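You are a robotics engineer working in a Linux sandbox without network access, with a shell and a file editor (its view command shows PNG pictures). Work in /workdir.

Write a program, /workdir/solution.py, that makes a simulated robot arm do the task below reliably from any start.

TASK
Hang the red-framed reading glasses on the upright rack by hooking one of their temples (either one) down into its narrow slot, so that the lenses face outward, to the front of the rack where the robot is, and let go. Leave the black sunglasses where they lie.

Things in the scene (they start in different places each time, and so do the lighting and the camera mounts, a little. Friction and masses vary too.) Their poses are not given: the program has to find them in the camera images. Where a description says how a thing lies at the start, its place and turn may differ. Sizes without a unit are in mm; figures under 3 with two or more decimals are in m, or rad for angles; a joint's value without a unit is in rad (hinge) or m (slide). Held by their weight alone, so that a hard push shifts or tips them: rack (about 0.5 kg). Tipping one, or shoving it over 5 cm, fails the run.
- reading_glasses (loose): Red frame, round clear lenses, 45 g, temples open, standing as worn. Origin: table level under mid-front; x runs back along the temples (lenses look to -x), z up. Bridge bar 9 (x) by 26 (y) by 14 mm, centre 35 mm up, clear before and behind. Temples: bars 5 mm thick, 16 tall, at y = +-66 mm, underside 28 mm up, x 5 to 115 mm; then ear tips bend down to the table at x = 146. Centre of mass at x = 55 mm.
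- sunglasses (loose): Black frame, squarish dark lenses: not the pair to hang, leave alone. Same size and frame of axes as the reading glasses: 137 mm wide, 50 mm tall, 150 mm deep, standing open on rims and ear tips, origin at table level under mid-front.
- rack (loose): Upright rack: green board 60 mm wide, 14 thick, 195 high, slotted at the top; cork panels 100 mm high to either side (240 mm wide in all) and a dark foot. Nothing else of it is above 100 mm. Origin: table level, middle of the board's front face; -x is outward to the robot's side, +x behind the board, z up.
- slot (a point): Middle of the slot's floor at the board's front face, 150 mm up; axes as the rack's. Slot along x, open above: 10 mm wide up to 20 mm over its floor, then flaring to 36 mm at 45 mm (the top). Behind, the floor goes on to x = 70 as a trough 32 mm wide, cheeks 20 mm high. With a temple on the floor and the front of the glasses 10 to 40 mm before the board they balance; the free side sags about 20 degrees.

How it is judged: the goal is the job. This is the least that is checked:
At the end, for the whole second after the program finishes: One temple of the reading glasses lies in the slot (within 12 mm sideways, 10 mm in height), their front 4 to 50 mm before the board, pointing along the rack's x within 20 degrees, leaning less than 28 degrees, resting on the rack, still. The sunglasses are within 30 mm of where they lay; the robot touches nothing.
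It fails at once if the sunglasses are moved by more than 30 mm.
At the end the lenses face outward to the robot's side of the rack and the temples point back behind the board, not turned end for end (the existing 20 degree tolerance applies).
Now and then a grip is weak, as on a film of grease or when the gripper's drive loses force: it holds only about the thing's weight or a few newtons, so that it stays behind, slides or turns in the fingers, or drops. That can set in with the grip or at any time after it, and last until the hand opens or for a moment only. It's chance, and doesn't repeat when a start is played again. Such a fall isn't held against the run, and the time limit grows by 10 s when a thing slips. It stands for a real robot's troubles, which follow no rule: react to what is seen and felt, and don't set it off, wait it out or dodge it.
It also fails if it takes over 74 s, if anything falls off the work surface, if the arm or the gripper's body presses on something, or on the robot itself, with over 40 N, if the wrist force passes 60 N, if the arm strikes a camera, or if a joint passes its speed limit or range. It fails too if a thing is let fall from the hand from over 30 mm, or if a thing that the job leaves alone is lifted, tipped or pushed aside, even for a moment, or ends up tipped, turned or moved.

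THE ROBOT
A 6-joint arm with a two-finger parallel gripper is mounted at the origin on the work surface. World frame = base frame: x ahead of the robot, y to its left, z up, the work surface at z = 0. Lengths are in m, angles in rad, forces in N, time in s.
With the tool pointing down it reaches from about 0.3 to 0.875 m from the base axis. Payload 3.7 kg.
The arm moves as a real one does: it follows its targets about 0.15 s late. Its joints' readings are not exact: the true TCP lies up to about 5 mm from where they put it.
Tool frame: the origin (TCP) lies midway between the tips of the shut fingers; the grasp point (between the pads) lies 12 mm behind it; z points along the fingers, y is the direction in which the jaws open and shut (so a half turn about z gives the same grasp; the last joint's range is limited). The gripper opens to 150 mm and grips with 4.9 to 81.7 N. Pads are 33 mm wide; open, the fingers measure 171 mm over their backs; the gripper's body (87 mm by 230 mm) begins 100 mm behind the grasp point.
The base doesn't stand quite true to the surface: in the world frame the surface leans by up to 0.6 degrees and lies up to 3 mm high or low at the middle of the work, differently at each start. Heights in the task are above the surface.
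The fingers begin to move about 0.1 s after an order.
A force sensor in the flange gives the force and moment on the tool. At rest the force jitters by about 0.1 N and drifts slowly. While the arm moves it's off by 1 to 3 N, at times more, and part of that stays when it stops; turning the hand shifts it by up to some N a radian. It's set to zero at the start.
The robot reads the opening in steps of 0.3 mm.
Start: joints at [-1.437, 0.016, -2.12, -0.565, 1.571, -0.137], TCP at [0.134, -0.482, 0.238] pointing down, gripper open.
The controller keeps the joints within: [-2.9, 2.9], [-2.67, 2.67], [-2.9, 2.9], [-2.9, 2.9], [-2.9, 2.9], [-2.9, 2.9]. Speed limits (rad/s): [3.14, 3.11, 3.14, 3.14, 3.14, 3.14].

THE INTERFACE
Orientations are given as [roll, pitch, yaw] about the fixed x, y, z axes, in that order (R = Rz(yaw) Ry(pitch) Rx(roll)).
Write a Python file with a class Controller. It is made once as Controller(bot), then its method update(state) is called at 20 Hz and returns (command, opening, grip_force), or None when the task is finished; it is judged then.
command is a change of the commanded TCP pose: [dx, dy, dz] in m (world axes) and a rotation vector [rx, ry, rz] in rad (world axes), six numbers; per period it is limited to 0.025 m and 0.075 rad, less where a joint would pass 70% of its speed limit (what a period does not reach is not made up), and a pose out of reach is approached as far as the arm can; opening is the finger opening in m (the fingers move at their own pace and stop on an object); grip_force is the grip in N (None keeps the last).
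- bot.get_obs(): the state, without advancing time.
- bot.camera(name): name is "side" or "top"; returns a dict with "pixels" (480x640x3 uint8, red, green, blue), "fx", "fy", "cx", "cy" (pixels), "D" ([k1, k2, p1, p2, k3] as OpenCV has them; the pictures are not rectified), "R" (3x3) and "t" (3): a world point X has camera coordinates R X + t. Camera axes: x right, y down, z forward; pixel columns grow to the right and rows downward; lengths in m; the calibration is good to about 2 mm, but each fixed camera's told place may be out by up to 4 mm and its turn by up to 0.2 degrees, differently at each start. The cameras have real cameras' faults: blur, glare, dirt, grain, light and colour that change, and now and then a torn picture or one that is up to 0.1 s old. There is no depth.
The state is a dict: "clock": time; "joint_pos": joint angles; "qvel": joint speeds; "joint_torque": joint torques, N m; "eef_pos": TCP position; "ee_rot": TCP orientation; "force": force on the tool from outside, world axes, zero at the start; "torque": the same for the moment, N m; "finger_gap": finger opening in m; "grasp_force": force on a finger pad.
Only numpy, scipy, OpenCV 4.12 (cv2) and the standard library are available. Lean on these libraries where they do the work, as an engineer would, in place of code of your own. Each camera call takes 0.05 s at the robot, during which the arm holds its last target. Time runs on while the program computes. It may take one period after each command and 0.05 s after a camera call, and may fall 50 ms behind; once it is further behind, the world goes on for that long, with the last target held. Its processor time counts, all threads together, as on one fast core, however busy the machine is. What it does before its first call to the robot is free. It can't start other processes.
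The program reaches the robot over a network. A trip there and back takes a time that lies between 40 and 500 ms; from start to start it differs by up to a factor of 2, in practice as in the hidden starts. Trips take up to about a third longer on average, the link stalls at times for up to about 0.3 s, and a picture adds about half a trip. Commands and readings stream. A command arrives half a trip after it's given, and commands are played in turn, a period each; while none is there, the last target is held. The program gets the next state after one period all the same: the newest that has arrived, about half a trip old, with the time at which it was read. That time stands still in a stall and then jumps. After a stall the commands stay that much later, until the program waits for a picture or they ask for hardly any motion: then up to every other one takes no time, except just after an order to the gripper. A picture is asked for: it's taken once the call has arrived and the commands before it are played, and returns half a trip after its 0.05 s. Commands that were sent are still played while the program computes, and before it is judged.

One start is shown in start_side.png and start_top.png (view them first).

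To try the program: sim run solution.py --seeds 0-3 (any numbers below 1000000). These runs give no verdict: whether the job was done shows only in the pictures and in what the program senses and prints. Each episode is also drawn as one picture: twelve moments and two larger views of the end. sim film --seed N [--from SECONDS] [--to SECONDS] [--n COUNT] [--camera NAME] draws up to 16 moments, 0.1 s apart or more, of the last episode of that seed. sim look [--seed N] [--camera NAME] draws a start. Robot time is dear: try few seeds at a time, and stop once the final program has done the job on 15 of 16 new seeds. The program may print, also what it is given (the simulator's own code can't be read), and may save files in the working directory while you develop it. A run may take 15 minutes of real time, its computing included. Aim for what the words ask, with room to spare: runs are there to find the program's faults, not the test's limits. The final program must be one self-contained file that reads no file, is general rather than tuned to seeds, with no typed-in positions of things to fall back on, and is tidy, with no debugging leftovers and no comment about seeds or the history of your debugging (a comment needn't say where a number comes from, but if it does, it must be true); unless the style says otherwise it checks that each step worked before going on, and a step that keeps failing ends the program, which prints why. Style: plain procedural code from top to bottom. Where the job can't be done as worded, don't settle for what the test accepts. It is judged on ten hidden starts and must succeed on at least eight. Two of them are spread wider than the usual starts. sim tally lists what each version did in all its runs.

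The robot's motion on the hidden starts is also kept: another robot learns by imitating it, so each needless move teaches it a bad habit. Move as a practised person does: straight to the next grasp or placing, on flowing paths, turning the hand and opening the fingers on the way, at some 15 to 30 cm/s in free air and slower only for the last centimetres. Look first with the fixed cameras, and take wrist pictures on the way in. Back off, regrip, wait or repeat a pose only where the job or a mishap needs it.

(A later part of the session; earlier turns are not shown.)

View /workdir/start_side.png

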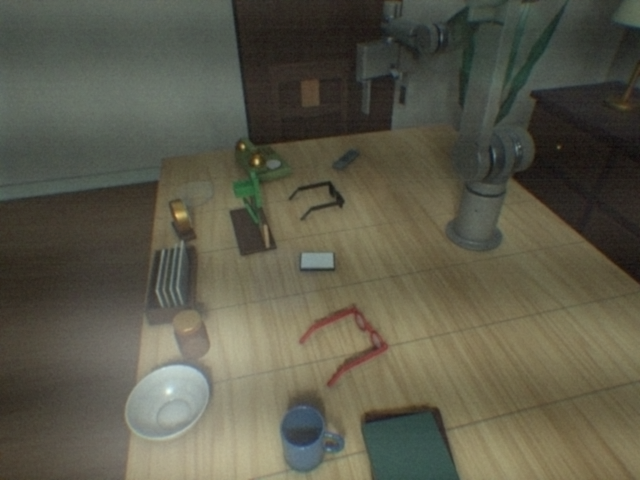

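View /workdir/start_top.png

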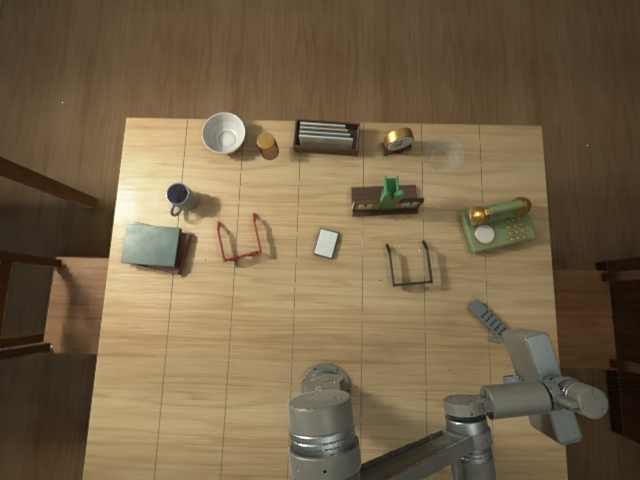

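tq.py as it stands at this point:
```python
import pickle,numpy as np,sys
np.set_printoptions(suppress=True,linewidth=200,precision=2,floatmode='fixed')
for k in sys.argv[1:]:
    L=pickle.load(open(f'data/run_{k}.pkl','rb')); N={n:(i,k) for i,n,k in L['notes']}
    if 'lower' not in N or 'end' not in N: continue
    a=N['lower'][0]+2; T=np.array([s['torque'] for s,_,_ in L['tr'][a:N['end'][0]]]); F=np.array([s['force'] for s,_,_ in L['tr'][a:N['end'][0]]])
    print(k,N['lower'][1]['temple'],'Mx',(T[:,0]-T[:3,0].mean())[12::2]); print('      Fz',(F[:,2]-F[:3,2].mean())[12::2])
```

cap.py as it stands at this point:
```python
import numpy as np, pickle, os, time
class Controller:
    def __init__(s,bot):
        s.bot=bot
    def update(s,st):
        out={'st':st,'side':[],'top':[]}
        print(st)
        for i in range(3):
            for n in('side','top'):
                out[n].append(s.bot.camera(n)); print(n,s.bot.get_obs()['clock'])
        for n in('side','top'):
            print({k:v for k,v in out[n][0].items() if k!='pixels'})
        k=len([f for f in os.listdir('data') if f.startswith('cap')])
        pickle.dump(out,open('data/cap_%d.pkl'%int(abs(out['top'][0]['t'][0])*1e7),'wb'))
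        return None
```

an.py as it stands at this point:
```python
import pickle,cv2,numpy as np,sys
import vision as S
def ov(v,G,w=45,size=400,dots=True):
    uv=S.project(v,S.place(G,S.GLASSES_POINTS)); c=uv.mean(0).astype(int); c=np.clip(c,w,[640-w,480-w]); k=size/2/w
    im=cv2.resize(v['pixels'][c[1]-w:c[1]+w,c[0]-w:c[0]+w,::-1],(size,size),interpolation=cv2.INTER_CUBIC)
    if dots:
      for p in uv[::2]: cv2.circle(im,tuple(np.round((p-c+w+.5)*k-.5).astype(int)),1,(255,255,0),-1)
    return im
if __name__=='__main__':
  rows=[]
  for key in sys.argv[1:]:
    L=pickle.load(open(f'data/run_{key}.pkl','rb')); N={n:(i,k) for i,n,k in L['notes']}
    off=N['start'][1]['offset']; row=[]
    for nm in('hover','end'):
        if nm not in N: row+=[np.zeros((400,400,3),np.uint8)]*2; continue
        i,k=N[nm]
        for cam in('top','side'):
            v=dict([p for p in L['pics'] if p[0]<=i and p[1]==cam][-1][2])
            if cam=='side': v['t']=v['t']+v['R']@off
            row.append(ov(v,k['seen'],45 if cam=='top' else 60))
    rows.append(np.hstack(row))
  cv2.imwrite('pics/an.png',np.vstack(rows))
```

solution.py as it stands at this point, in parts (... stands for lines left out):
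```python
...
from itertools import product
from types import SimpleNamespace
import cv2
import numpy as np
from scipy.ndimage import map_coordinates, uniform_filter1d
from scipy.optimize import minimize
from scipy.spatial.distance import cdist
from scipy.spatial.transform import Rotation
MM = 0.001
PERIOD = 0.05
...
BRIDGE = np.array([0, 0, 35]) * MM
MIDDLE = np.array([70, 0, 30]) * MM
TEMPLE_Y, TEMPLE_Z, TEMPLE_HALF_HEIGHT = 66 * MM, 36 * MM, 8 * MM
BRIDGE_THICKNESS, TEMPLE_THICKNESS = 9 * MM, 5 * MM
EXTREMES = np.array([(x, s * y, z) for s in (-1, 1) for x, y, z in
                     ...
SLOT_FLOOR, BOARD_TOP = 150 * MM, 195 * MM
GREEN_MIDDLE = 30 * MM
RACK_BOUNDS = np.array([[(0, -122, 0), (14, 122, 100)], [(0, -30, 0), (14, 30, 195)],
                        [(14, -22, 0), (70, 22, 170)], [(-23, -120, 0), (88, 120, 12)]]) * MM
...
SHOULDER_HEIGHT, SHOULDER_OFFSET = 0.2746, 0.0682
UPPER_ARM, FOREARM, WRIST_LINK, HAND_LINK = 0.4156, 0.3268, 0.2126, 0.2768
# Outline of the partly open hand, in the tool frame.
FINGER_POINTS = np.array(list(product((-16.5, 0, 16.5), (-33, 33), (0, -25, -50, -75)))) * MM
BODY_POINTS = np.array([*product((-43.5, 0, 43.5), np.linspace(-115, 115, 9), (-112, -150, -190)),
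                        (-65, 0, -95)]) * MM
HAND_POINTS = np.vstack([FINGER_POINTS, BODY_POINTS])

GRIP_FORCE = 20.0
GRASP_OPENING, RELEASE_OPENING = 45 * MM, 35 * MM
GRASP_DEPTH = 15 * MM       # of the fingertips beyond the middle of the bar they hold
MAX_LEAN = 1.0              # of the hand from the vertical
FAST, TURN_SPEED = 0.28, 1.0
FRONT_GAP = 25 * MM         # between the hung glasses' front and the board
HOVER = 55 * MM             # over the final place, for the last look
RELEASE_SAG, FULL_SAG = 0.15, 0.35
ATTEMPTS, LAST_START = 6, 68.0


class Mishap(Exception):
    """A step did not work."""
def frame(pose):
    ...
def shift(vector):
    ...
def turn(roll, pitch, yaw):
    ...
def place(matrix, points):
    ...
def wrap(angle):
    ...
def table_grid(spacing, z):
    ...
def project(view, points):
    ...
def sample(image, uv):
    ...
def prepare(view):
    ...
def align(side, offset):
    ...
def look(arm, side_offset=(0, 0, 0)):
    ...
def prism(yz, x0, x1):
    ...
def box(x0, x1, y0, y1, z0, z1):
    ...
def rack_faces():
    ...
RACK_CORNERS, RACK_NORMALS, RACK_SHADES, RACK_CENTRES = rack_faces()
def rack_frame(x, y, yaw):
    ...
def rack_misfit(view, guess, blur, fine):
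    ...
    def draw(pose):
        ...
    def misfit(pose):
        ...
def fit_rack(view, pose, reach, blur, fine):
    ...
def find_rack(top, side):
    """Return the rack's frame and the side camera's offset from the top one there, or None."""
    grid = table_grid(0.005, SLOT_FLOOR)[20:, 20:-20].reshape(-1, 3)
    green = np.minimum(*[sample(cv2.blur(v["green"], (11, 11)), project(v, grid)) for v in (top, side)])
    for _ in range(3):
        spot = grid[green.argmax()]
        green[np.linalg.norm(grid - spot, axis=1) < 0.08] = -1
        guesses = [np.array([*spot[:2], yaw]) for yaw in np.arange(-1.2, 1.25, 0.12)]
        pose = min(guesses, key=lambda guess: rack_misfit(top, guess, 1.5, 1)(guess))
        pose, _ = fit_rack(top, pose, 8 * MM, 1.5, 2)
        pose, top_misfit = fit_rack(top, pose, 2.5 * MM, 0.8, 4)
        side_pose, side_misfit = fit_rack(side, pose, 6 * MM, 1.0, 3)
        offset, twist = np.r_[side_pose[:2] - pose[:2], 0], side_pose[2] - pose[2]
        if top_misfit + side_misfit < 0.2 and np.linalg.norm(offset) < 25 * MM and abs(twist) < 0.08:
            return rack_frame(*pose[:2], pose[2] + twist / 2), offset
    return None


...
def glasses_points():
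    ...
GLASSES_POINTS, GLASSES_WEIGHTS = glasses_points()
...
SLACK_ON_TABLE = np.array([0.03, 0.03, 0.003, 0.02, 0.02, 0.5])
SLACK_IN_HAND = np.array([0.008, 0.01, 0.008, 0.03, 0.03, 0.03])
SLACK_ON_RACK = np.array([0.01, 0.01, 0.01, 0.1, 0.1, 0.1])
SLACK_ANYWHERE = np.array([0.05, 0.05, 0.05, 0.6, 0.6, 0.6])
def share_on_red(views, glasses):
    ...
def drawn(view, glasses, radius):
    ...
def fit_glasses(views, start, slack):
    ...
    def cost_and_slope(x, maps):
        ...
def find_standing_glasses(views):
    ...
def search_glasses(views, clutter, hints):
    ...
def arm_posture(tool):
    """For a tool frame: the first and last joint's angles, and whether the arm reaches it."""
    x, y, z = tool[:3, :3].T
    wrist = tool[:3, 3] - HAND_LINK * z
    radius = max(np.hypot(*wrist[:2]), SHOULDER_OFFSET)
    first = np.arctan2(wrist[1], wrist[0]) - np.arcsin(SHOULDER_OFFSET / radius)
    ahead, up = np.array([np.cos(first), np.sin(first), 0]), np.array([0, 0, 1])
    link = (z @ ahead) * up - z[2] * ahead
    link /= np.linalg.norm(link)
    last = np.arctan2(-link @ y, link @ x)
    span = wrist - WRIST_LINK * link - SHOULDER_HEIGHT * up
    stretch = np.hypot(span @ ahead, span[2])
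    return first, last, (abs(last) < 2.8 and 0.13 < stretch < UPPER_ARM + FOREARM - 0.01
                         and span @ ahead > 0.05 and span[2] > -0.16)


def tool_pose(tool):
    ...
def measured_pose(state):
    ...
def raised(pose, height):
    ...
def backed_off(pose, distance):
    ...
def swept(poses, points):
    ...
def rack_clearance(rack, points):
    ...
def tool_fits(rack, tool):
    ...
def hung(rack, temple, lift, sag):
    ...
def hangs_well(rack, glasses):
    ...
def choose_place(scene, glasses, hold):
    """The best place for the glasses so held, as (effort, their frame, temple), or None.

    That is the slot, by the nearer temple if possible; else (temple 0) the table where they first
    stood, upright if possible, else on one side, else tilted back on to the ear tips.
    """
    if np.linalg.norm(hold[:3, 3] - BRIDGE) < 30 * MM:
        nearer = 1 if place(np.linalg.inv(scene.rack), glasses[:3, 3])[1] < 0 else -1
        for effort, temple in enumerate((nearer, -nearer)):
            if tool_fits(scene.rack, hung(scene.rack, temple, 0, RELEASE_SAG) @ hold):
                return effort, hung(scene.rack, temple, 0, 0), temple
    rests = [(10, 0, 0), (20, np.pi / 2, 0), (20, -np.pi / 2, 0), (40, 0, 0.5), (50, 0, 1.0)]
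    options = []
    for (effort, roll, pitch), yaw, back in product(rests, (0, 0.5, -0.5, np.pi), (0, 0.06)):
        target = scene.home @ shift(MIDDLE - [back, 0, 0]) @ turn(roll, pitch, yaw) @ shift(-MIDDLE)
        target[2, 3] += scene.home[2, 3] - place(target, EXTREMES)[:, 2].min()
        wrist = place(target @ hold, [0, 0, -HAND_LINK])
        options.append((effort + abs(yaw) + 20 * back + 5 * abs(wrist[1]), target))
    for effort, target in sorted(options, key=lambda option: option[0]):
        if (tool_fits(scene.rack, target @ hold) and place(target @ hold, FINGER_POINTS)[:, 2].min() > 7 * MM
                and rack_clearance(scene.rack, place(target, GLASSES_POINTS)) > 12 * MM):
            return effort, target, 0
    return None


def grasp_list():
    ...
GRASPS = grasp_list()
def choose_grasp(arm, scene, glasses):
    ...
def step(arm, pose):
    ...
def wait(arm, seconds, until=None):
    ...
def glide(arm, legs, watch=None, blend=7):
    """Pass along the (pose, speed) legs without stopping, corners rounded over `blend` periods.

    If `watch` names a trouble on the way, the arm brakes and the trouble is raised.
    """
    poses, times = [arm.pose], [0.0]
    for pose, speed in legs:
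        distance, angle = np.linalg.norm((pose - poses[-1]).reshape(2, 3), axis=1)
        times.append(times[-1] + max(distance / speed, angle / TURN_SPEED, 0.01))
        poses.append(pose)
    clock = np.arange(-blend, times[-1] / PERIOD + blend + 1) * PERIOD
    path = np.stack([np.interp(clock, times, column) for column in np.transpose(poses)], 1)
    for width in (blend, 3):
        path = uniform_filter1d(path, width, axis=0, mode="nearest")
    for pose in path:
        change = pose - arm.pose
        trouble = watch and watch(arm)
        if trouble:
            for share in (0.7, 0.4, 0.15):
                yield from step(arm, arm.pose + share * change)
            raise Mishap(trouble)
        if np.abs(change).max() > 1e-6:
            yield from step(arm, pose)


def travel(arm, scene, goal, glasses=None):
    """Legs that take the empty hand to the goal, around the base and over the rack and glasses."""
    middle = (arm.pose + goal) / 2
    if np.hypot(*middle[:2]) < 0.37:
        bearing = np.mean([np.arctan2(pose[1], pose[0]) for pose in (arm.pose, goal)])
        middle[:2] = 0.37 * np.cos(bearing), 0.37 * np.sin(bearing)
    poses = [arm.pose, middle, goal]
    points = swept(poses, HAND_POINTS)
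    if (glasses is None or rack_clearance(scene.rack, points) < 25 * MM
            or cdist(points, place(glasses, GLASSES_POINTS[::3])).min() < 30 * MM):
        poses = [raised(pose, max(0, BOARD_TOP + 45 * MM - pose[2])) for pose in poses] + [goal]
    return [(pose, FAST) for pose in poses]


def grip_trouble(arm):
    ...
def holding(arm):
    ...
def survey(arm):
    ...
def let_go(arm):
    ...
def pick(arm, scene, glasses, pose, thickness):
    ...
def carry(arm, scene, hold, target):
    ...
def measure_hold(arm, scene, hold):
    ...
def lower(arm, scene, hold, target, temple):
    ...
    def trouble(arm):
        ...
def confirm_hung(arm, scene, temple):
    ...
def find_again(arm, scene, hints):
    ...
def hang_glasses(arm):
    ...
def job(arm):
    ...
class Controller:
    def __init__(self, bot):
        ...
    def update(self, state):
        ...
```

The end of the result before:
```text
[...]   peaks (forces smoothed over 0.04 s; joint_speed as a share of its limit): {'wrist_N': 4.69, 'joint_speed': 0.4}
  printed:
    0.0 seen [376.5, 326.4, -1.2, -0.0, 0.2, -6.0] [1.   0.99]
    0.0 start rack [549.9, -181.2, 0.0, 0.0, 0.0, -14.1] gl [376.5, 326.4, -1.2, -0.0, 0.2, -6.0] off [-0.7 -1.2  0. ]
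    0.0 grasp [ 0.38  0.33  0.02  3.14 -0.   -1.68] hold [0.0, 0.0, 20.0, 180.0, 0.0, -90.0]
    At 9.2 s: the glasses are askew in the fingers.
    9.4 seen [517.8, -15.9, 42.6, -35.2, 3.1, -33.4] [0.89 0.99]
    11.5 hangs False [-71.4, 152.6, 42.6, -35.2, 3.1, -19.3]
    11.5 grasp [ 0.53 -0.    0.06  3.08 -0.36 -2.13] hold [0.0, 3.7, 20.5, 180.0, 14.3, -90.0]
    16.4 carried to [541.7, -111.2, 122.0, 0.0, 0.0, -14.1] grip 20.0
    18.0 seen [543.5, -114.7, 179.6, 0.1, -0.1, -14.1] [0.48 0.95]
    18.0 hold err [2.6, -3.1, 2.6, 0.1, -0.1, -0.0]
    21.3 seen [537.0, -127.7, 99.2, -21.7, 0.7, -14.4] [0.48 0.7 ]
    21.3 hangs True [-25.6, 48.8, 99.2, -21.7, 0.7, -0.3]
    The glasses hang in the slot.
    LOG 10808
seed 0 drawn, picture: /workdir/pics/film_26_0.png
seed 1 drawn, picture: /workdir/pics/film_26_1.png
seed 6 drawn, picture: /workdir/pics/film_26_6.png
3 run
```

```bash
cd /workdir; sim film --seed 0 --from 15 --to 42 --n 16; cat > tq.py <<'E'
import pickle,numpy as np,sys
np.set_printoptions(suppress=True,linewidth=250,precision=1,floatmode='fixed')
for k in sys.argv[1:]:
    L=pickle.load(open(f'data/run_{k}.pkl','rb'))
    for a in [i for i,n,_ in L['notes'] if n=='lower']:
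        b=min([i for i,n,_ in L['notes'] if n=='let_go' and i>a]+[a+60])+10
        F=np.array([s['force'] for s,_,_ in L['tr'][a+1:b]]); F-=F[:3].mean(0)
        print(k,'lower: max |dF|',np.abs(F).max(0))
    for a in [i for i,n,_ in L['notes'] if n=='carry']:
        F=np.array([s['force'] for s,_,_ in L['tr'][a-20:a+12]]); print(k,'grasp: Fz',F[::2,2])
    print('  min grip in carry',min([s['grasp_force'] for s,_,o in L['tr'] if o==0 and 7<s['finger_gap']*1000<10 and s['grasp_force']>0]))
E
python3 tq.py 113022 310888 10808
```

View /workdir/pics/film_26_0.png

```text
picture: /workdir/pics/part_1_0.png
113022 lower: max |dF| [1.6 0.7 6.7]
113022 lower: max |dF| [1.9 3.4 3.7]
113022 grasp: Fz [ 0.3  0.0  0.1  0.4 -0.6 -0.2 -0.3  0.1  0.2  0.2  2.2  5.8  6.3  6.6  6.6  0.9]
113022 grasp: Fz [6.9 6.6 6.2 6.0 5.9 5.6 6.8 6.7 6.8 6.7 6.3 7.8 8.5 8.8 9.2 5.5]
113022 grasp: Fz [7.1 6.3 6.7 6.4 7.1 6.8 6.9 6.8 7.5 7.2 8.2 8.5 9.0 9.9 9.8 7.3]
  min grip in carry 0.032288243528455496
310888 lower: max |dF| [0.7 1.8 1.2]
310888 grasp: Fz [-0.4 -0.5 -0.3 -0.7 -0.9 -0.5 -0.1  0.2  0.3  0.3  0.4  2.7  4.6  5.8  5.7  0.2]
310888 grasp: Fz [-2.5 -2.5 -3.6 -2.7 -2.8 -2.5 -2.7 -2.4 -2.2 -2.3 -3.1 -2.7 -1.8 -1.8 -2.1 -2.4]
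  min grip in carry 1.4816446043550968
10808 lower: max |dF| [1.0 0.9 0.7]
10808 grasp: Fz [ 2.1  1.1  0.5 -0.2 -0.2  0.3  0.4  0.4  0.1  0.4  2.0  4.1  1.7  1.3  1.7  1.7]
10808 grasp: Fz [-1.8 -2.4 -2.0 -1.9 -1.1 -1.6 -1.8 -1.9 -1.3 -1.5 -1.5 -0.7 -0.6 -0.5 -0.3  0.4]
  min grip in carry 16.095259487628937
```

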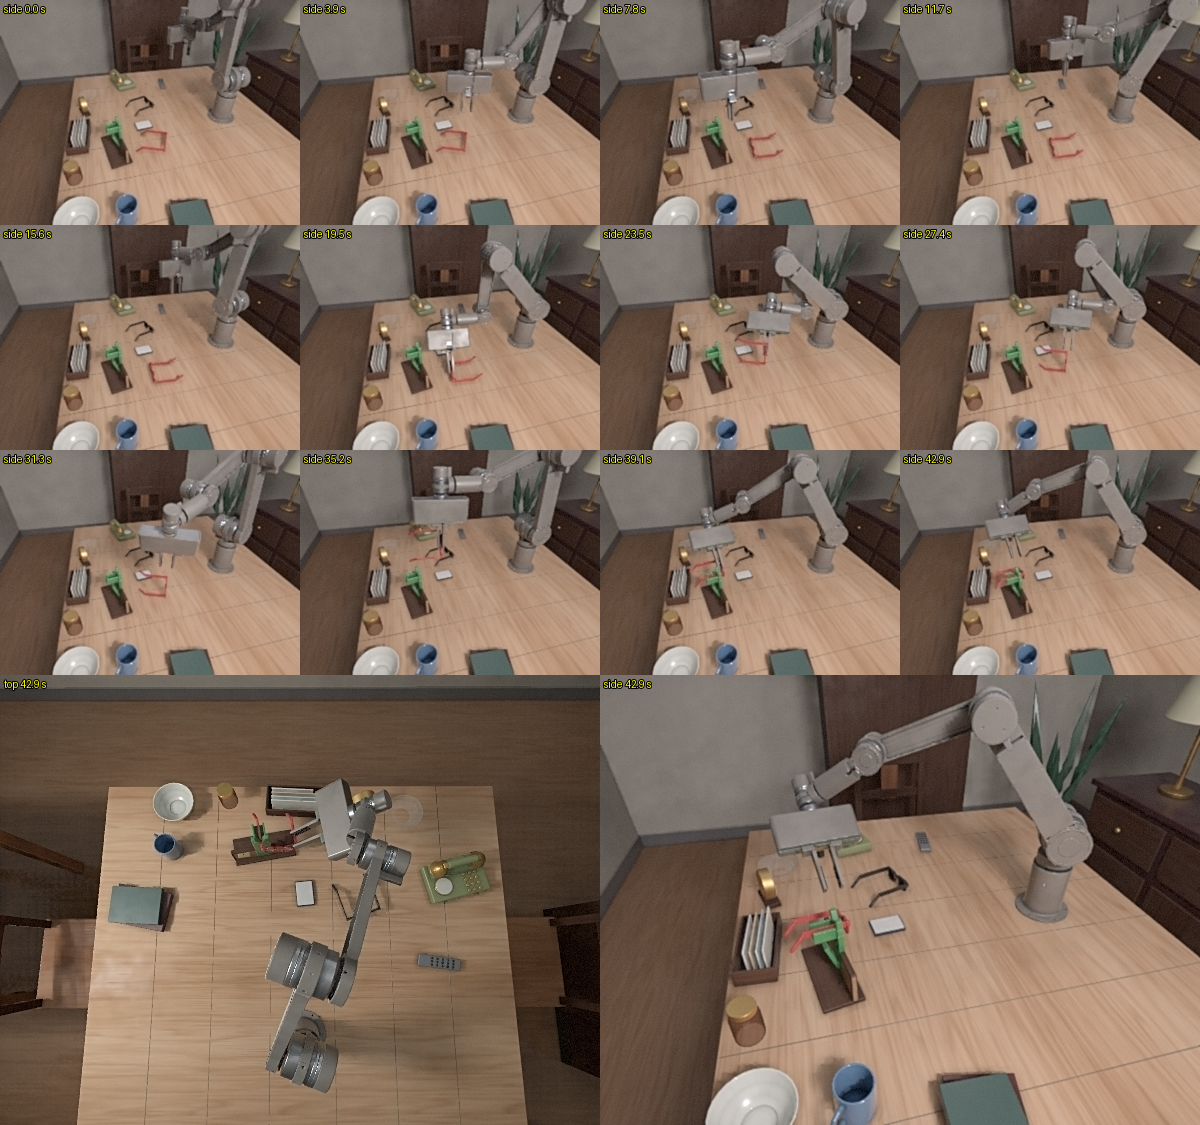

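```bash
cd /workdir; python3 - <<'E'
import pickle,numpy as np, solution as S
L=pickle.load(open('data/run_113022.pkl','rb'))
for i,n,_ in L['notes']:
    if n=='hold':
        st,p,_=L['tr'][i]; print((S.measured_pose(st)-p).round(4))
q=np.array([s['qvel'] for s,_,_ in L['tr']]); print(abs(q).max(0), abs(q).argmax(0), [(i,n) for i,n,_ in L['notes'] if n in('pick','carry','lower')])
q=np.array([s['joint_pos'] for s,_,_ in L['tr']]); print(q.min(0),q.max(0))
E
mkdir -p caps; cat > cap.py <<'E'
import pickle
class Controller:
    def __init__(s,bot): s.bot=bot
    def update(s,st):
        v=[s.bot.camera(n) for n in('top','side')]
        pickle.dump(v,open('caps/%d.pkl'%int(abs(v[0]['t'][0])*1e7),'wb'))
E
sim run cap.py --seeds 100-123 | grep -c ran
cat > pc.py <<'E'
import pickle,glob,numpy as np,cv2,solution as S
from an import ov
np.set_printoptions(suppress=True,precision=3,linewidth=200)
f0=S.fit_rack; ms=[]
def fr(*a):
    r=f0(*a); ms.append(r[1]); return r
S.fit_rack=fr; out=[]
for f in sorted(glob.glob('caps/*')):
    vs=[S.prepare(v) for v in pickle.load(open(f,'rb'))]; ms.clear()
    r=S.find_rack(*vs)
    if not r: print(f,'NO RACK',ms); continue
    rack,off=r; S.align(vs[1],off); G=S.find_standing_glasses(vs)
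    print(f,rack[:2,3],'%.2f'%np.arctan2(rack[1,0],rack[0,0]),off[:2]*1000,np.array(ms[1:]),'|',G[:3,3],'%.2f'%np.arctan2(G[1,0],G[0,0]),S.share_on_red(vs,G))
    im=vs[0]['pixels'][110:310,170:470,::-1].copy()
    for p in np.vstack([S.project(vs[0],S.place(G,S.GLASSES_POINTS[::5])),S.project(vs[0],S.place(rack,[[0,0,.15],[0,.12,.1],[0,-.12,.1]]))]): im[int(p[1]+.5)-110,int(p[0]+.5)-170]=(255,255,0)
    out.append(np.vstack([im,cv2.resize(vs[1]['pixels'][130:400,130:535,::-1],(300,200))]))
while len(out)%6: out.append(out[0]*0)
cv2.imwrite('pics/t.png',np.vstack([np.hstack(out[i:i+6]) for i in range(0,len(out),6)]))
E
python3 pc.py
```

View /workdir/pics/t.png

```text
[ 0.0001 -0.      0.0004 -0.0007 -0.      0.0005]
[ 0.0004 -0.0002 -0.005  -0.0001  0.     -0.0002]
[0.7899055  1.7784666  1.1458433  2.07444485 1.05424985 1.31474815] [462 447 486 448 462 366] [(0, 'pick'), (89, 'carry'), (197, 'pick'), (285, 'carry'), (374, 'lower'), (432, 'pick'), (519, 'carry'), (588, 'lower')]
[-1.43682279 -0.28020066 -2.88456399 -2.59508238  1.09860964 -2.31151142] [ 0.55295899  1.21902796 -1.36755914  0.29894616  2.44428747  2.19774727]
24
caps/118043.pkl [ 0.653 -0.111] 0.02 [1.468 6.754] [0.05  0.042] | [ 0.459 -0.265  0.002] 0.16 [1.    0.986]
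caps/12238.pkl [ 0.675 -0.088] -0.23 [0.266 7.749] [0.041 0.049] | [ 0.469  0.172 -0.001] 0.18 [1.    0.993]
caps/122991.pkl [ 0.662 -0.177] -0.08 [ 4.703 11.112] [0.049 0.047] | [0.481 0.208 0.001] 0.13 [1.    0.986]
caps/130746.pkl [0.602 0.068] 0.08 [-0.086 10.324] [0.059 0.038] | [ 0.448 -0.339  0.   ] -0.13 [1.    0.993]
caps/131077.pkl [0.661 0.028] -0.04 [3.225 1.879] [0.043 0.038] | [ 0.471  0.167 -0.001] -0.12 [1. 1.]
caps/137256.pkl [ 0.68  -0.083] 0.17 [-1.759 -6.229] [0.078 0.043] | [ 0.466 -0.289 -0.   ] -0.25 [0.993 0.986]
caps/140258.pkl [0.654 0.021] 0.22 [ 9.261 10.749] [0.039 0.045] | [0.543 0.284 0.002] 0.06 [1.    0.986]
caps/141686.pkl [ 0.648 -0.095] 0.23 [-2.24 -4.79] [0.04  0.039] | [ 0.367  0.409 -0.002] -0.40 [1. 1.]
caps/150556.pkl [ 0.56  -0.033] -0.22 [4.994 2.444] [0.047 0.076] | [ 0.47   0.176 -0.001] 0.12 [1.    0.993]
caps/167963.pkl [ 0.582 -0.163] 0.14 [-0.564 -4.729] [0.032 0.045] | [0.449 0.191 0.001] -0.16 [1.    0.993]
caps/228215.pkl [0.71  0.026] -0.03 [-0.91  -0.322] [0.079 0.043] | [ 0.444 -0.182  0.001] 0.29 [1.    0.971]
caps/288243.pkl [ 0.622 -0.041] -0.03 [3.203 1.371] [0.046 0.039] | [ 0.314 -0.292  0.001] 0.26 [1.    0.971]
caps/301021.pkl [ 0.594 -0.017] -0.02 [ 1.034 -0.515] [0.046 0.055] | [ 0.399 -0.296  0.   ] 0.07 [1.    0.941]
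caps/302894.pkl [ 0.653 -0.164] 0.22 [ 3.584 -2.259] [0.045 0.046] | [0.435 0.31  0.   ] 0.36 [1.    0.978]
caps/314964.pkl [ 0.585 -0.035] -0.15 [-7.476 -9.458] [0.036 0.046] | [ 0.448  0.246 -0.   ] 0.00 [1. 1.]
caps/344118.pkl [0.696 0.177] -0.25 [ 0.322 -3.102] [0.041 0.041] | [ 0.475  0.107 -0.001] -0.12 [1.    0.993]
caps/366763.pkl [0.57  0.103] -0.22 [ 10.89  -13.783] [0.047 0.041] | [ 0.505 -0.268  0.   ] 0.00 [1.    0.993]
caps/374231.pkl [ 0.667 -0.205] 0.07 [ 5.653 -6.39 ] [0.039 0.042] | [ 0.55   0.173 -0.001] -0.23 [1. 1.]
caps/375285.pkl [0.628 0.072] 0.24 [3.141 2.7  ] [0.055 0.043] | [ 0.44  -0.266 -0.001] -0.03 [1.    0.993]
caps/415183.pkl [ 0.636 -0.007] -0.10 [-0.179 -2.107] [0.042 0.043] | [0.412 0.231 0.002] 0.09 [1.    0.993]
caps/428092.pkl [ 0.687 -0.176] -0.15 [0.623 7.124] [0.04  0.053] | [0.47  0.217 0.001] -0.29 [1.    0.986]
caps/52790.pkl [ 0.667 -0.146] 0.13 [3.833 1.161] [0.04  0.045] | [0.412 0.231 0.001] -0.29 [1.    0.986]
caps/551246.pkl [ 0.627 -0.083] 0.09 [3.683 4.569] [0.034 0.041] | [ 0.436 -0.346 -0.   ] -0.22 [1.    0.986]
caps/80659.pkl [0.628 0.023] 0.07 [ 5.694 10.794] [0.038 0.053] | [0.44  0.348 0.001] -0.36 [1.    0.986]
```

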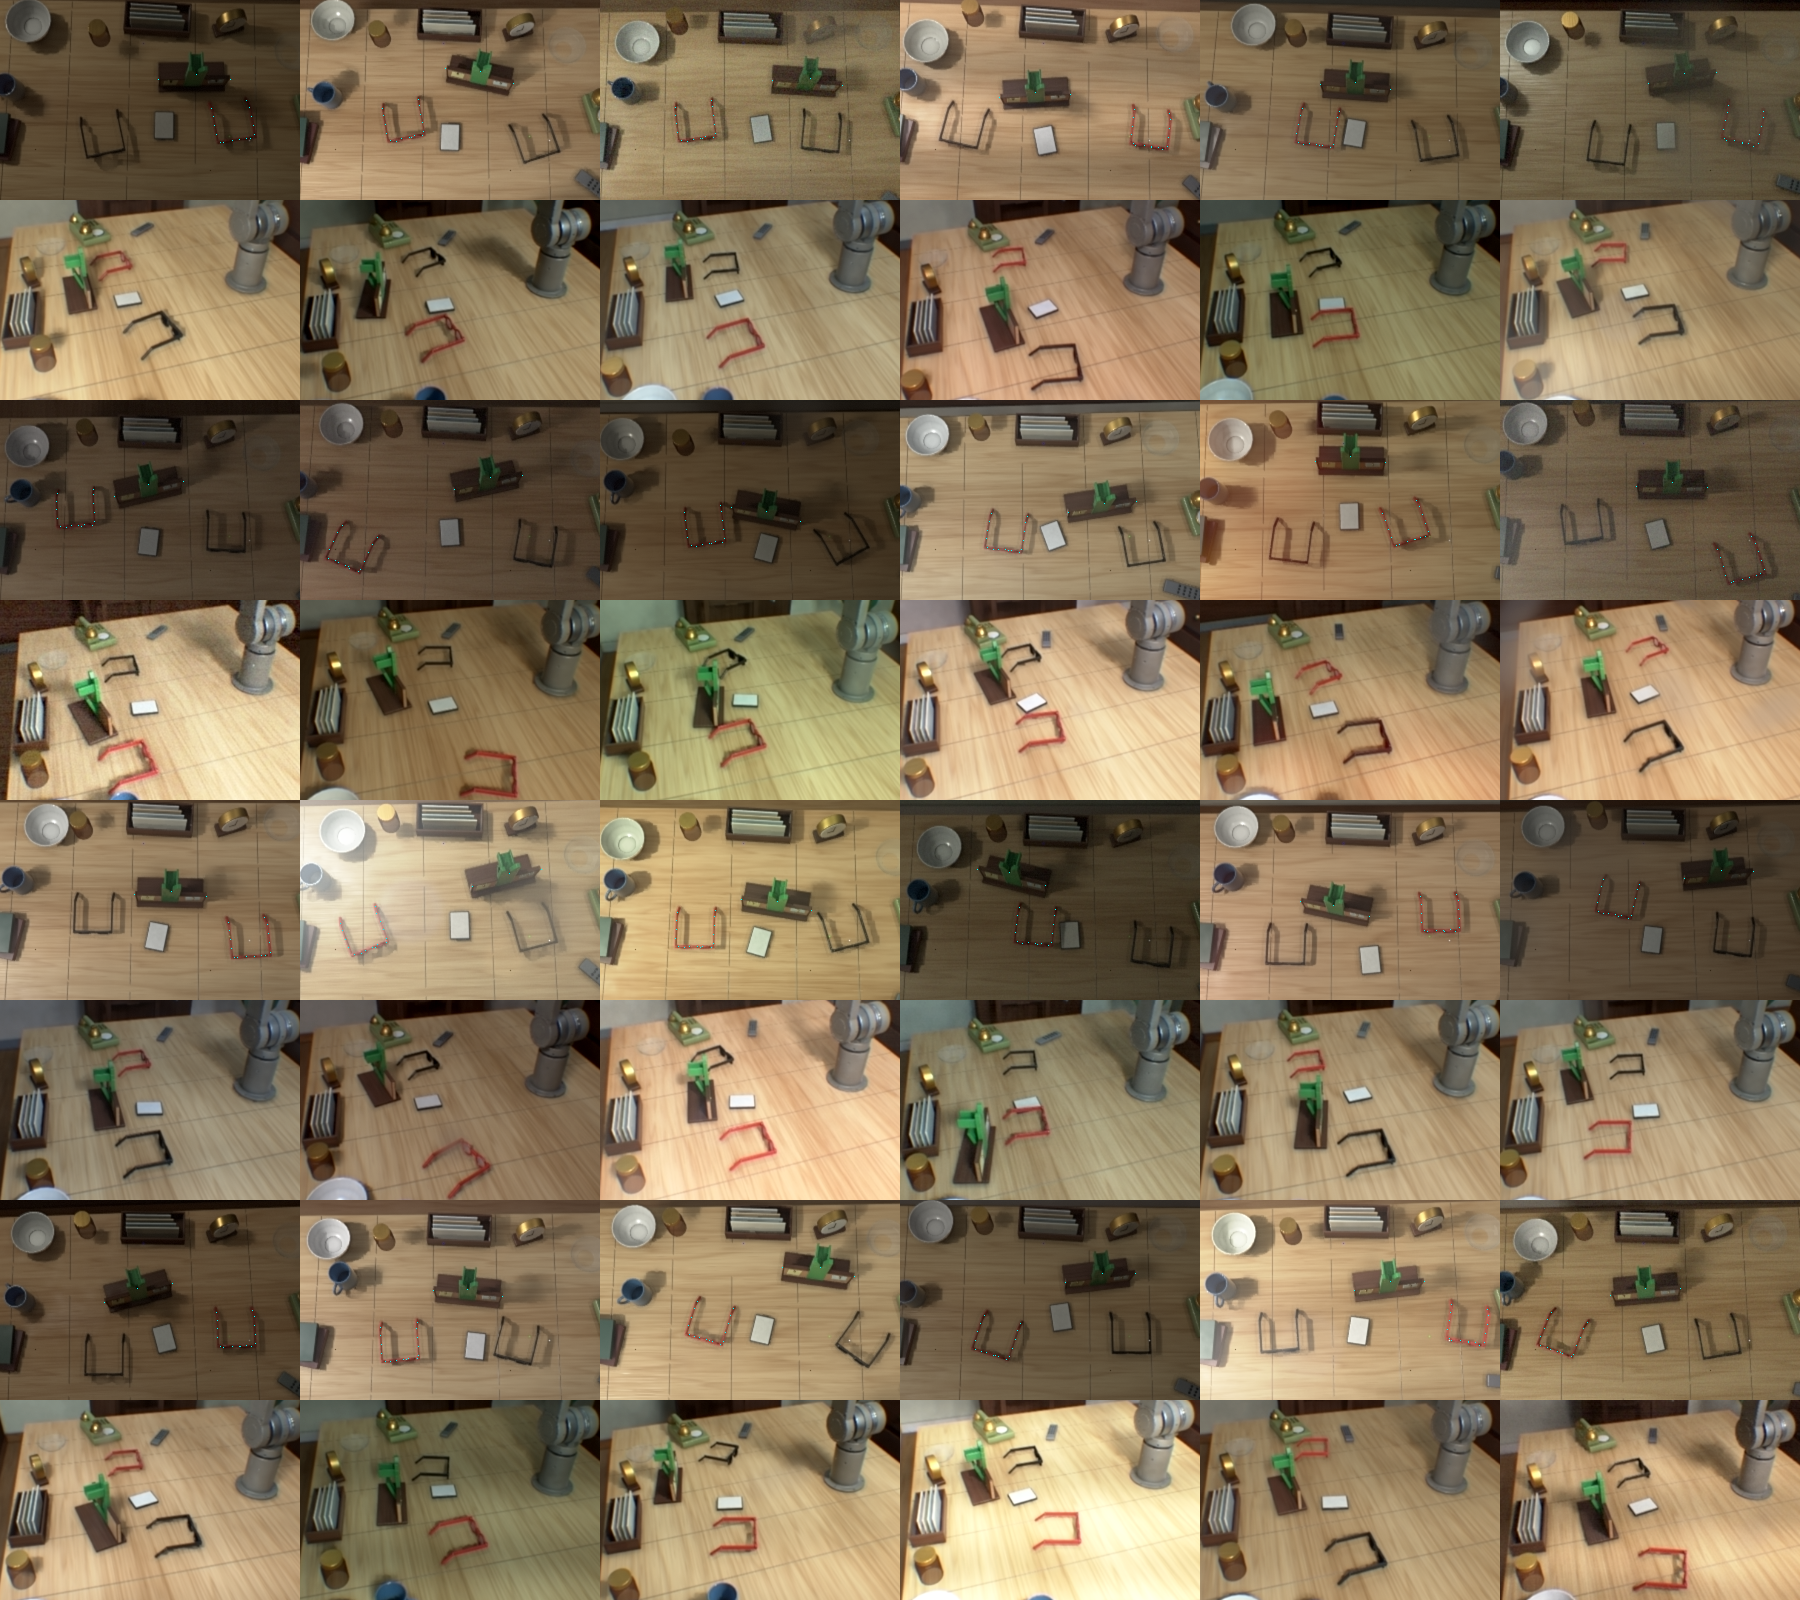

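```bash
cd /workdir; python3 - <<'E'
s=open('solution.py').read()
s=s.replace("np.linalg.norm(offset) < 25 * MM","np.linalg.norm(offset) < 35 * MM").replace("top_misfit + side_misfit < 0.2 ","top_misfit + side_misfit < 0.22 ")
s=s.replace("45 * MM, 35 * MM","50 * MM, 35 * MM").replace("(-33, 33)","(-35, 35)")
s=s.replace("scene.home[2, 3] - place(target, EXTREMES)","scene.home[2, 3] + 1.5 * MM - place(target, EXTREMES)")
s=s.replace('''    middle = (arm.pose + goal) / 2
    if np.hypot(*middle[:2]) < 0.37:
        bearing = np.mean([np.arctan2(pose[1], pose[0]) for pose in (arm.pose, goal)])
        middle[:2] = 0.37 * np.cos(bearing), 0.37 * np.sin(bearing)
''','''    middle = (arm.pose + goal) / 2
    middle[3:5] = np.pi, 0
    if np.hypot(*middle[:2]) < BASE_BERTH:
        bearing = np.mean([np.arctan2(pose[1], pose[0]) for pose in (arm.pose, goal)])
        middle[:2] = BASE_BERTH * np.cos(bearing), BASE_BERTH * np.sin(bearing)
''').replace("FAST, TURN_SPEED = 0.28, 1.0\n","FAST, TURN_SPEED = 0.28, 1.0\nBASE_BERTH = 0.39           # from the base's axis, when passing in front of it\n")
s=s.replace('''        times.append(times[-1] + max(distance / speed, angle / TURN_SPEED, 0.01))
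''','''        tilt = np.linalg.norm((pose - poses[-1])[3:5])
        times.append(times[-1] + max(distance / speed, (angle + tilt / 2) / TURN_SPEED, 0.01))
''')
open('solution.py','w').write(s)
E
cat > kin.py <<'E'
import numpy as np, solution as S, sys, time
from types import SimpleNamespace as NS
np.set_printoptions(suppress=True,precision=2,linewidth=200)
def ik(p):
    T=S.frame(p); x,y,z=T[:3,:3].T; q1,q6,_=S.arm_posture(T); W=T[:3,3]-S.HAND_LINK*z
    a=np.array([np.cos(q1),np.sin(q1),0]); l=np.array([-a[1],a[0],0]); a3=np.arctan2(-z[2],z@a)
    u=W@a-S.WRIST_LINK*np.sin(a3); v=W[2]-S.SHOULDER_HEIGHT-S.WRIST_LINK*np.cos(a3); d=np.hypot(u,v)
    q3=-np.arccos(np.clip((d*d-S.UPPER_ARM**2-S.FOREARM**2)/2/S.UPPER_ARM/S.FOREARM,-1,1))
    q2=np.arctan2(u,v)-np.arctan2(S.FOREARM*np.sin(-q3),S.UPPER_ARM+S.FOREARM*np.cos(q3))
    return np.array([q1,q2,q3,a3-q2+q3,np.arccos(-z@l),q6])
rng=np.random.default_rng(0); mode=sys.argv[1]; stats=[]
def run(g,arm,P):
    for c in g:
        assert np.linalg.norm(c[0][:3])<.025 and np.linalg.norm(c[0][3:])<.075,c
        P.append(arm.pose); arm.state['finger_gap']=arm.thickness if arm.opening==0 else .05
n=0
while n<int(sys.argv[2]):
    rack=S.frame([rng.uniform(.5,.76),rng.uniform(-.27,.27),0,0,0,rng.uniform(-.45,.45)])
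    r,az=rng.uniform(.38,.66),rng.uniform(-.95,.95)
    home=S.frame([r*np.cos(az),r*np.sin(az),0,0,0,rng.uniform(-.65,.65)])
    if S.rack_clearance(rack,S.place(home,S.GLASSES_POINTS))<.02 or S.place(np.linalg.inv(rack),home[:3,3])[0]>-.03: continue
    g=home
    if mode!='up':
        g=S.frame([rng.uniform(.38,.55),rng.uniform(-.25,.25),0,0,0,rng.uniform(-3.1,3.1) if mode=='any' else rng.uniform(-.5,.5)+np.pi])
        if mode=='flip': g=g@S.frame([0,0,.049,np.pi,0,0])
        if S.rack_clearance(rack,S.place(g,S.GLASSES_POINTS))<.005 or np.hypot(*S.place(g,S.GLASSES_POINTS)[:,:2].T).min()<.25: continue
    n+=1; sc=NS(rack=rack,home=home); P=[]; note=''
    arm=NS(pose=np.array([.134,-.482,.238,np.pi,0,-1.3]),opening=.15,thickness=0,state=dict(finger_gap=.15,grasp_force=20,force=np.zeros(3)))
    t0=time.time(); cl=1
    for it in range(3):
        c=S.choose_grasp(arm,sc,g)
        if not c: note+=' NOGRASP'; break
        e,tg,tm=S.choose_place(sc,g,c[1])
        if mode=='up' and (abs(c[0][3]-np.pi)+abs(c[0][4])>.05 or not tm): note+=' tilted'
        run(S.pick(arm,sc,g,c[0],c[2]),arm,P); k=len(P); run(S.carry(arm,sc,c[1],tg),arm,P)
        cl=min([cl]+[S.rack_clearance(rack,S.place(S.frame(p)@np.linalg.inv(c[1]),S.GLASSES_POINTS)) for p in P[k+8:]])
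        run(S.lower(arm,sc,c[1],tg,tm),arm,P); run(S.let_go(arm),arm,P); g=tg
        if tm: break
    else: note+=' LOOP'
    if not P: print(n,note,rack[:2,3],g[:2,3]); continue
    Q=np.array([ik(p) for p in P]); sp=abs(np.diff(Q,axis=0)).max()/.05/3.14
    hc=min(S.rack_clearance(rack,S.place(S.frame(p),S.HAND_POINTS)) for p in P)
    stats.append((sp,abs(Q).max(),cl*1000,hc*1000,len(P)*.05))
    if note or sp>.65 or abs(Q).max()>2.86 or cl<.012 or hc<.008: print(n,note,np.array(stats[-1]),abs(Q).max(0),rack[:2,3],home[:2,3])
print(np.min(stats,0),np.median(stats,0),np.max(stats,0))
E
python3 kin.py up 300; echo; python3 kin.py flip 60; echo; python3 kin.py any 60
```

```text
[ 0.16  2.12 18.   16.55  6.95] [ 0.32  2.56 18.   16.55  8.38] [ 0.49  2.8  18.   16.55 10.95]

1  [ 0.46  2.88 18.   13.22 22.55] [1.44 0.65 2.88 1.83 2.44 2.51] [ 0.67 -0.12] [0.32 0.22]
3  [ 0.68  2.83 18.   13.22 22.65] [1.44 1.18 2.83 2.49 2.25 2.35] [ 0.58 -0.04] [0.39 0.13]
5  [ 1.15  2.6  18.   13.22 21.95] [1.44 1.28 2.54 1.71 2.25 2.6 ] [ 0.75 -0.02] [0.52 0.03]
6  [ 1.19  2.79 18.   16.55 33.5 ] [1.44 1.38 2.61 2.55 2.32 2.79] [ 0.74 -0.21] [0.4 0.5]
7  [ 0.7   2.79 18.   16.55 29.65] [1.44 1.19 2.79 2.49 1.97 2.76] [0.71 0.23] [ 0.53 -0.06]
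10  [ 1.19  3.03 18.   13.22 21.65] [1.44 1.39 3.03 2.87 2.5  1.64] [0.65 0.19] [0.35 0.35]
14  LOOP [  0.4    2.74 137.23  44.75  27.05] [1.44 0.94 2.29 1.06 1.94 2.74] [ 0.65 -0.17] [ 0.37 -0.37]
16  LOOP [ 0.61  2.57 60.83 70.81 27.6 ] [1.44 1.07 2.57 2.07 1.57 2.57] [ 0.69 -0.22] [ 0.62 -0.03]
17  [ 0.69  2.86 18.   13.22 22.15] [1.44 1.11 2.86 2.42 2.46 2.09] [0.76 0.15] [0.38 0.33]
19  [ 0.68  2.9  18.   13.22 21.65] [1.44 1.12 2.9  2.43 1.99 2.73] [ 0.68 -0.11] [ 0.39 -0.38]
20  [ 0.69  2.68 18.   13.22 21.6 ] [1.44 1.04 2.67 2.26 2.03 2.68] [0.64 0.17] [ 0.39 -0.28]
21  NOGRASP [0.53 0.12] [0.46 0.2 ]
22  [ 3.02  3.54  0.92 13.22 22.1 ] [1.44 1.78 3.14 3.54 2.27 1.86] [ 0.75 -0.16] [ 0.31 -0.23]
23  [ 0.43  2.86 18.   13.22 22.2 ] [1.44 0.76 2.86 2.2  2.35 1.99] [ 0.52 -0.14] [0.29 0.39]
24  [ 0.74  2.82 18.   13.22 20.55] [1.44 1.27 2.82 2.67 2.15 2.52] [0.71 0.05] [ 0.31 -0.33]
25  [ 8.74  5.03 18.   13.22 22.5 ] [1.44 2.94 3.14 5.03 2.21 2.3 ] [ 0.64 -0.04] [0.29 0.33]
26  [ 0.85  2.9  18.   16.55 29.2 ] [1.44 1.33 2.9  2.78 1.97 2.74] [0.74 0.17] [ 0.42 -0.42]
31  [ 0.92  3.09 18.   13.22 21.2 ] [1.44 0.8  3.09 2.63 2.5  2.17] [0.63 0.17] [0.4  0.04]
34  [ 0.67  2.76 18.   13.22 21.35] [1.44 1.12 2.76 2.47 2.01 2.71] [0.61 0.15] [ 0.4  -0.16]
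35  [ 0.97  2.78 18.   13.22 21.1 ] [1.44 1.31 2.78 2.5  2.01 2.71] [0.7  0.18] [ 0.36 -0.23]
37  [ 0.95  2.84 18.   13.22 22.7 ] [1.44 1.33 2.82 2.84 1.93 2.8 ] [ 0.73 -0.03] [ 0.41 -0.23]
40  [ 3.21  4.18 18.   13.22 21.35] [1.44 2.28 3.14 4.18 2.4  2.54] [ 0.7  -0.01] [0.35 0.32]
41  [ 0.69  3.06 18.   13.22 21.85] [1.44 0.63 3.06 2.4  2.39 2.33] [0.67 0.1 ] [0.39 0.13]
43  [ 7.91  4.65 18.   13.22 21.  ] [1.44 2.82 3.14 4.65 2.43 2.31] [0.59 0.22] [0.31 0.34]
45  [ 1.31  2.6  18.   13.22 22.55] [1.44 1.27 2.6  1.55 2.14 2.53] [0.66 0.16] [ 0.46 -0.11]
47  [ 0.48  2.9  18.   13.22 21.4 ] [1.44 0.63 2.9  1.92 2.49 2.08] [0.65 0.16] [0.41 0.19]
48  [ 0.79  2.77 18.   13.22 22.25] [1.44 1.25 2.77 2.4  2.02 2.7 ] [0.72 0.21] [ 0.37 -0.21]
49  [ 1.63  2.9  18.   13.22 21.45] [1.44 1.29 2.9  2.49 2.44 2.71] [ 0.7  -0.03] [0.4 0.3]
50  [ 0.62  2.94 18.   13.22 20.75] [1.44 0.76 2.94 2.02 2.5  2.11] [0.75 0.16] [0.4  0.09]
51  [ 1.25  2.76 18.   13.22 21.25] [1.44 1.29 2.76 2.04 2.44 2.57] [ 0.72 -0.2 ] [0.42 0.26]
52  [ 0.58  2.91 18.   13.22 22.6 ] [1.44 0.83 2.91 2.12 2.5  2.33] [0.61 0.26] [0.37 0.22]
55  [ 0.82  2.87 18.   13.22 21.  ] [1.44 1.35 2.82 2.87 2.07 2.65] [ 0.65 -0.16] [ 0.28 -0.26]
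57  [ 0.67  2.66 18.   13.22 23.75] [1.44 1.24 2.62 2.66 1.89 2.43] [0.61 0.27] [ 0.46 -0.3 ]
59  [18.21  5.01 18.   13.22 21.05] [1.44 3.12 3.14 5.01 2.46 2.1 ] [ 0.73 -0.15] [0.37 0.21]
60  [ 0.94  2.81 18.   13.22 22.15] [1.44 1.32 2.8  2.81 1.92 2.81] [0.62 0.03] [ 0.33 -0.39]
[ 0.33  2.52  0.92 13.22 20.55] [ 0.62  2.79 18.   13.22 21.85] [ 18.21   5.03 137.23  70.81  33.5 ]

3  [0.57 2.78 1.66 8.39 9.8 ] [1.44 1.01 2.78 2.42 1.8  1.54] [ 0.58 -0.04] [0.39 0.13]
[0.23 2.28 1.66 8.39 7.7 ] [ 0.35  2.53 18.   16.55  8.88] [ 0.57  2.78 18.   16.55 11.5 ]
```

```bash
cd /workdir; python3 - <<'E'
s=open('solution.py').read()
s=s.replace('''    return first, last, (abs(last) < 2.8 and 0.13 < stretch < UPPER_ARM + FOREARM - 0.01
                         and span @ ahead > 0.05 and span[2] > -0.16)
''','''    least = 0.13 + 0.1 * np.hypot(*z[:2])  # the elbow needs room to swing a leaning hand
    return first, last, (abs(last) < 2.8 and least < stretch < UPPER_ARM + FOREARM - 0.01
                         and span @ ahead > 0.05 and span[2] > -0.16)
''')
a=s.index("    options = []\n    for (effort, roll"); b=s.index("    for effort, target in sorted(options")
s=s[:a]+'''    spot = place(scene.home, MIDDLE)
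    bearing = np.arctan2(spot[1], spot[0])
    options = []
    for (effort, roll, pitch), yaw, inward in product(rests, (0, 0.4, -0.4, np.pi), (0, 0.06)):
        target = shift(spot) @ frame([0, 0, 0, 0, 0, bearing]) @ frame([-inward, 0, 0, roll, pitch, yaw]) @ shift(-MIDDLE)
        target[2, 3] += scene.home[2, 3] + 1.5 * MM - place(target, EXTREMES)[:, 2].min()
        wrist = place(target @ hold, [0, 0, -HAND_LINK])
        options.append((effort + 3 * abs(yaw) + 20 * inward + 2 * abs(wrist[1]), target))
'''.replace("frame([0, 0, 0, 0, 0, bearing])","turn(0, 0, bearing)")+s[b:]
open('solution.py','w').write(s)
E
python3 kin.py flip 60
```

```text
1  [ 0.44  2.86 18.   13.22 22.6 ] [1.44 0.65 2.86 1.79 2.44 2.54] [ 0.67 -0.12] [0.32 0.22]
3  [ 0.68  2.83 18.   13.22 22.8 ] [1.44 1.18 2.83 2.49 2.21 2.44] [ 0.58 -0.04] [0.39 0.13]
5  [ 1.15  2.6  18.   13.22 21.7 ] [1.44 1.28 2.6  1.62 2.3  2.55] [ 0.75 -0.02] [0.52 0.03]
8  LOOP [ 0.52  2.51 79.58 62.46 25.35] [1.44 0.7  2.51 1.51 2.35 2.28] [ 0.65 -0.13] [ 0.55 -0.31]
21  NOGRASP [0.53 0.12] [0.46 0.2 ]
23  [ 0.43  2.88 18.   13.22 22.6 ] [1.44 0.78 2.88 2.31 2.24 2.35] [ 0.52 -0.14] [0.29 0.39]
24  [ 0.74  2.82 18.   13.22 20.5 ] [1.44 1.27 2.82 2.67 2.23 2.39] [0.71 0.05] [ 0.31 -0.33]
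26  [ 0.85  2.9  18.   16.55 28.55] [1.44 1.33 2.9  2.78 2.27 2.26] [0.74 0.17] [ 0.42 -0.42]
31  [ 0.49  2.9  18.   13.22 21.55] [1.44 0.57 2.9  1.78 2.5  2.53] [0.63 0.17] [0.4  0.04]
35  [ 0.97  2.78 18.   13.22 20.75] [1.44 1.31 2.78 2.45 2.21 2.44] [0.7  0.18] [ 0.36 -0.23]
41  [ 0.44  2.91 18.   13.22 22.15] [1.44 0.63 2.91 1.79 2.39 2.54] [0.67 0.1 ] [0.39 0.13]
43  [ 0.37  2.9  18.   13.22 21.75] [1.44 0.52 2.9  1.57 2.4  2.52] [0.59 0.22] [0.31 0.34]
45  [ 1.31  2.6  18.   13.22 22.3 ] [1.44 1.27 2.6  1.47 2.23 2.52] [0.66 0.16] [ 0.46 -0.11]
49  [ 1.63  2.72 18.   13.22 21.95] [1.44 1.29 2.72 1.64 2.28 2.71] [ 0.7  -0.03] [0.4 0.3]
51  [ 1.25  2.62 18.   13.22 21.75] [1.44 1.29 2.62 1.52 2.29 2.57] [ 0.72 -0.2 ] [0.42 0.26]
55  [ 0.82  2.87 18.   13.22 20.9 ] [1.44 1.35 2.82 2.87 2.19 2.48] [ 0.65 -0.16] [ 0.28 -0.26]
[ 0.34  2.46 18.   13.22 20.5 ] [ 0.47  2.75 18.   13.22 22.  ] [ 1.63  2.91 79.58 62.46 31.  ]
```

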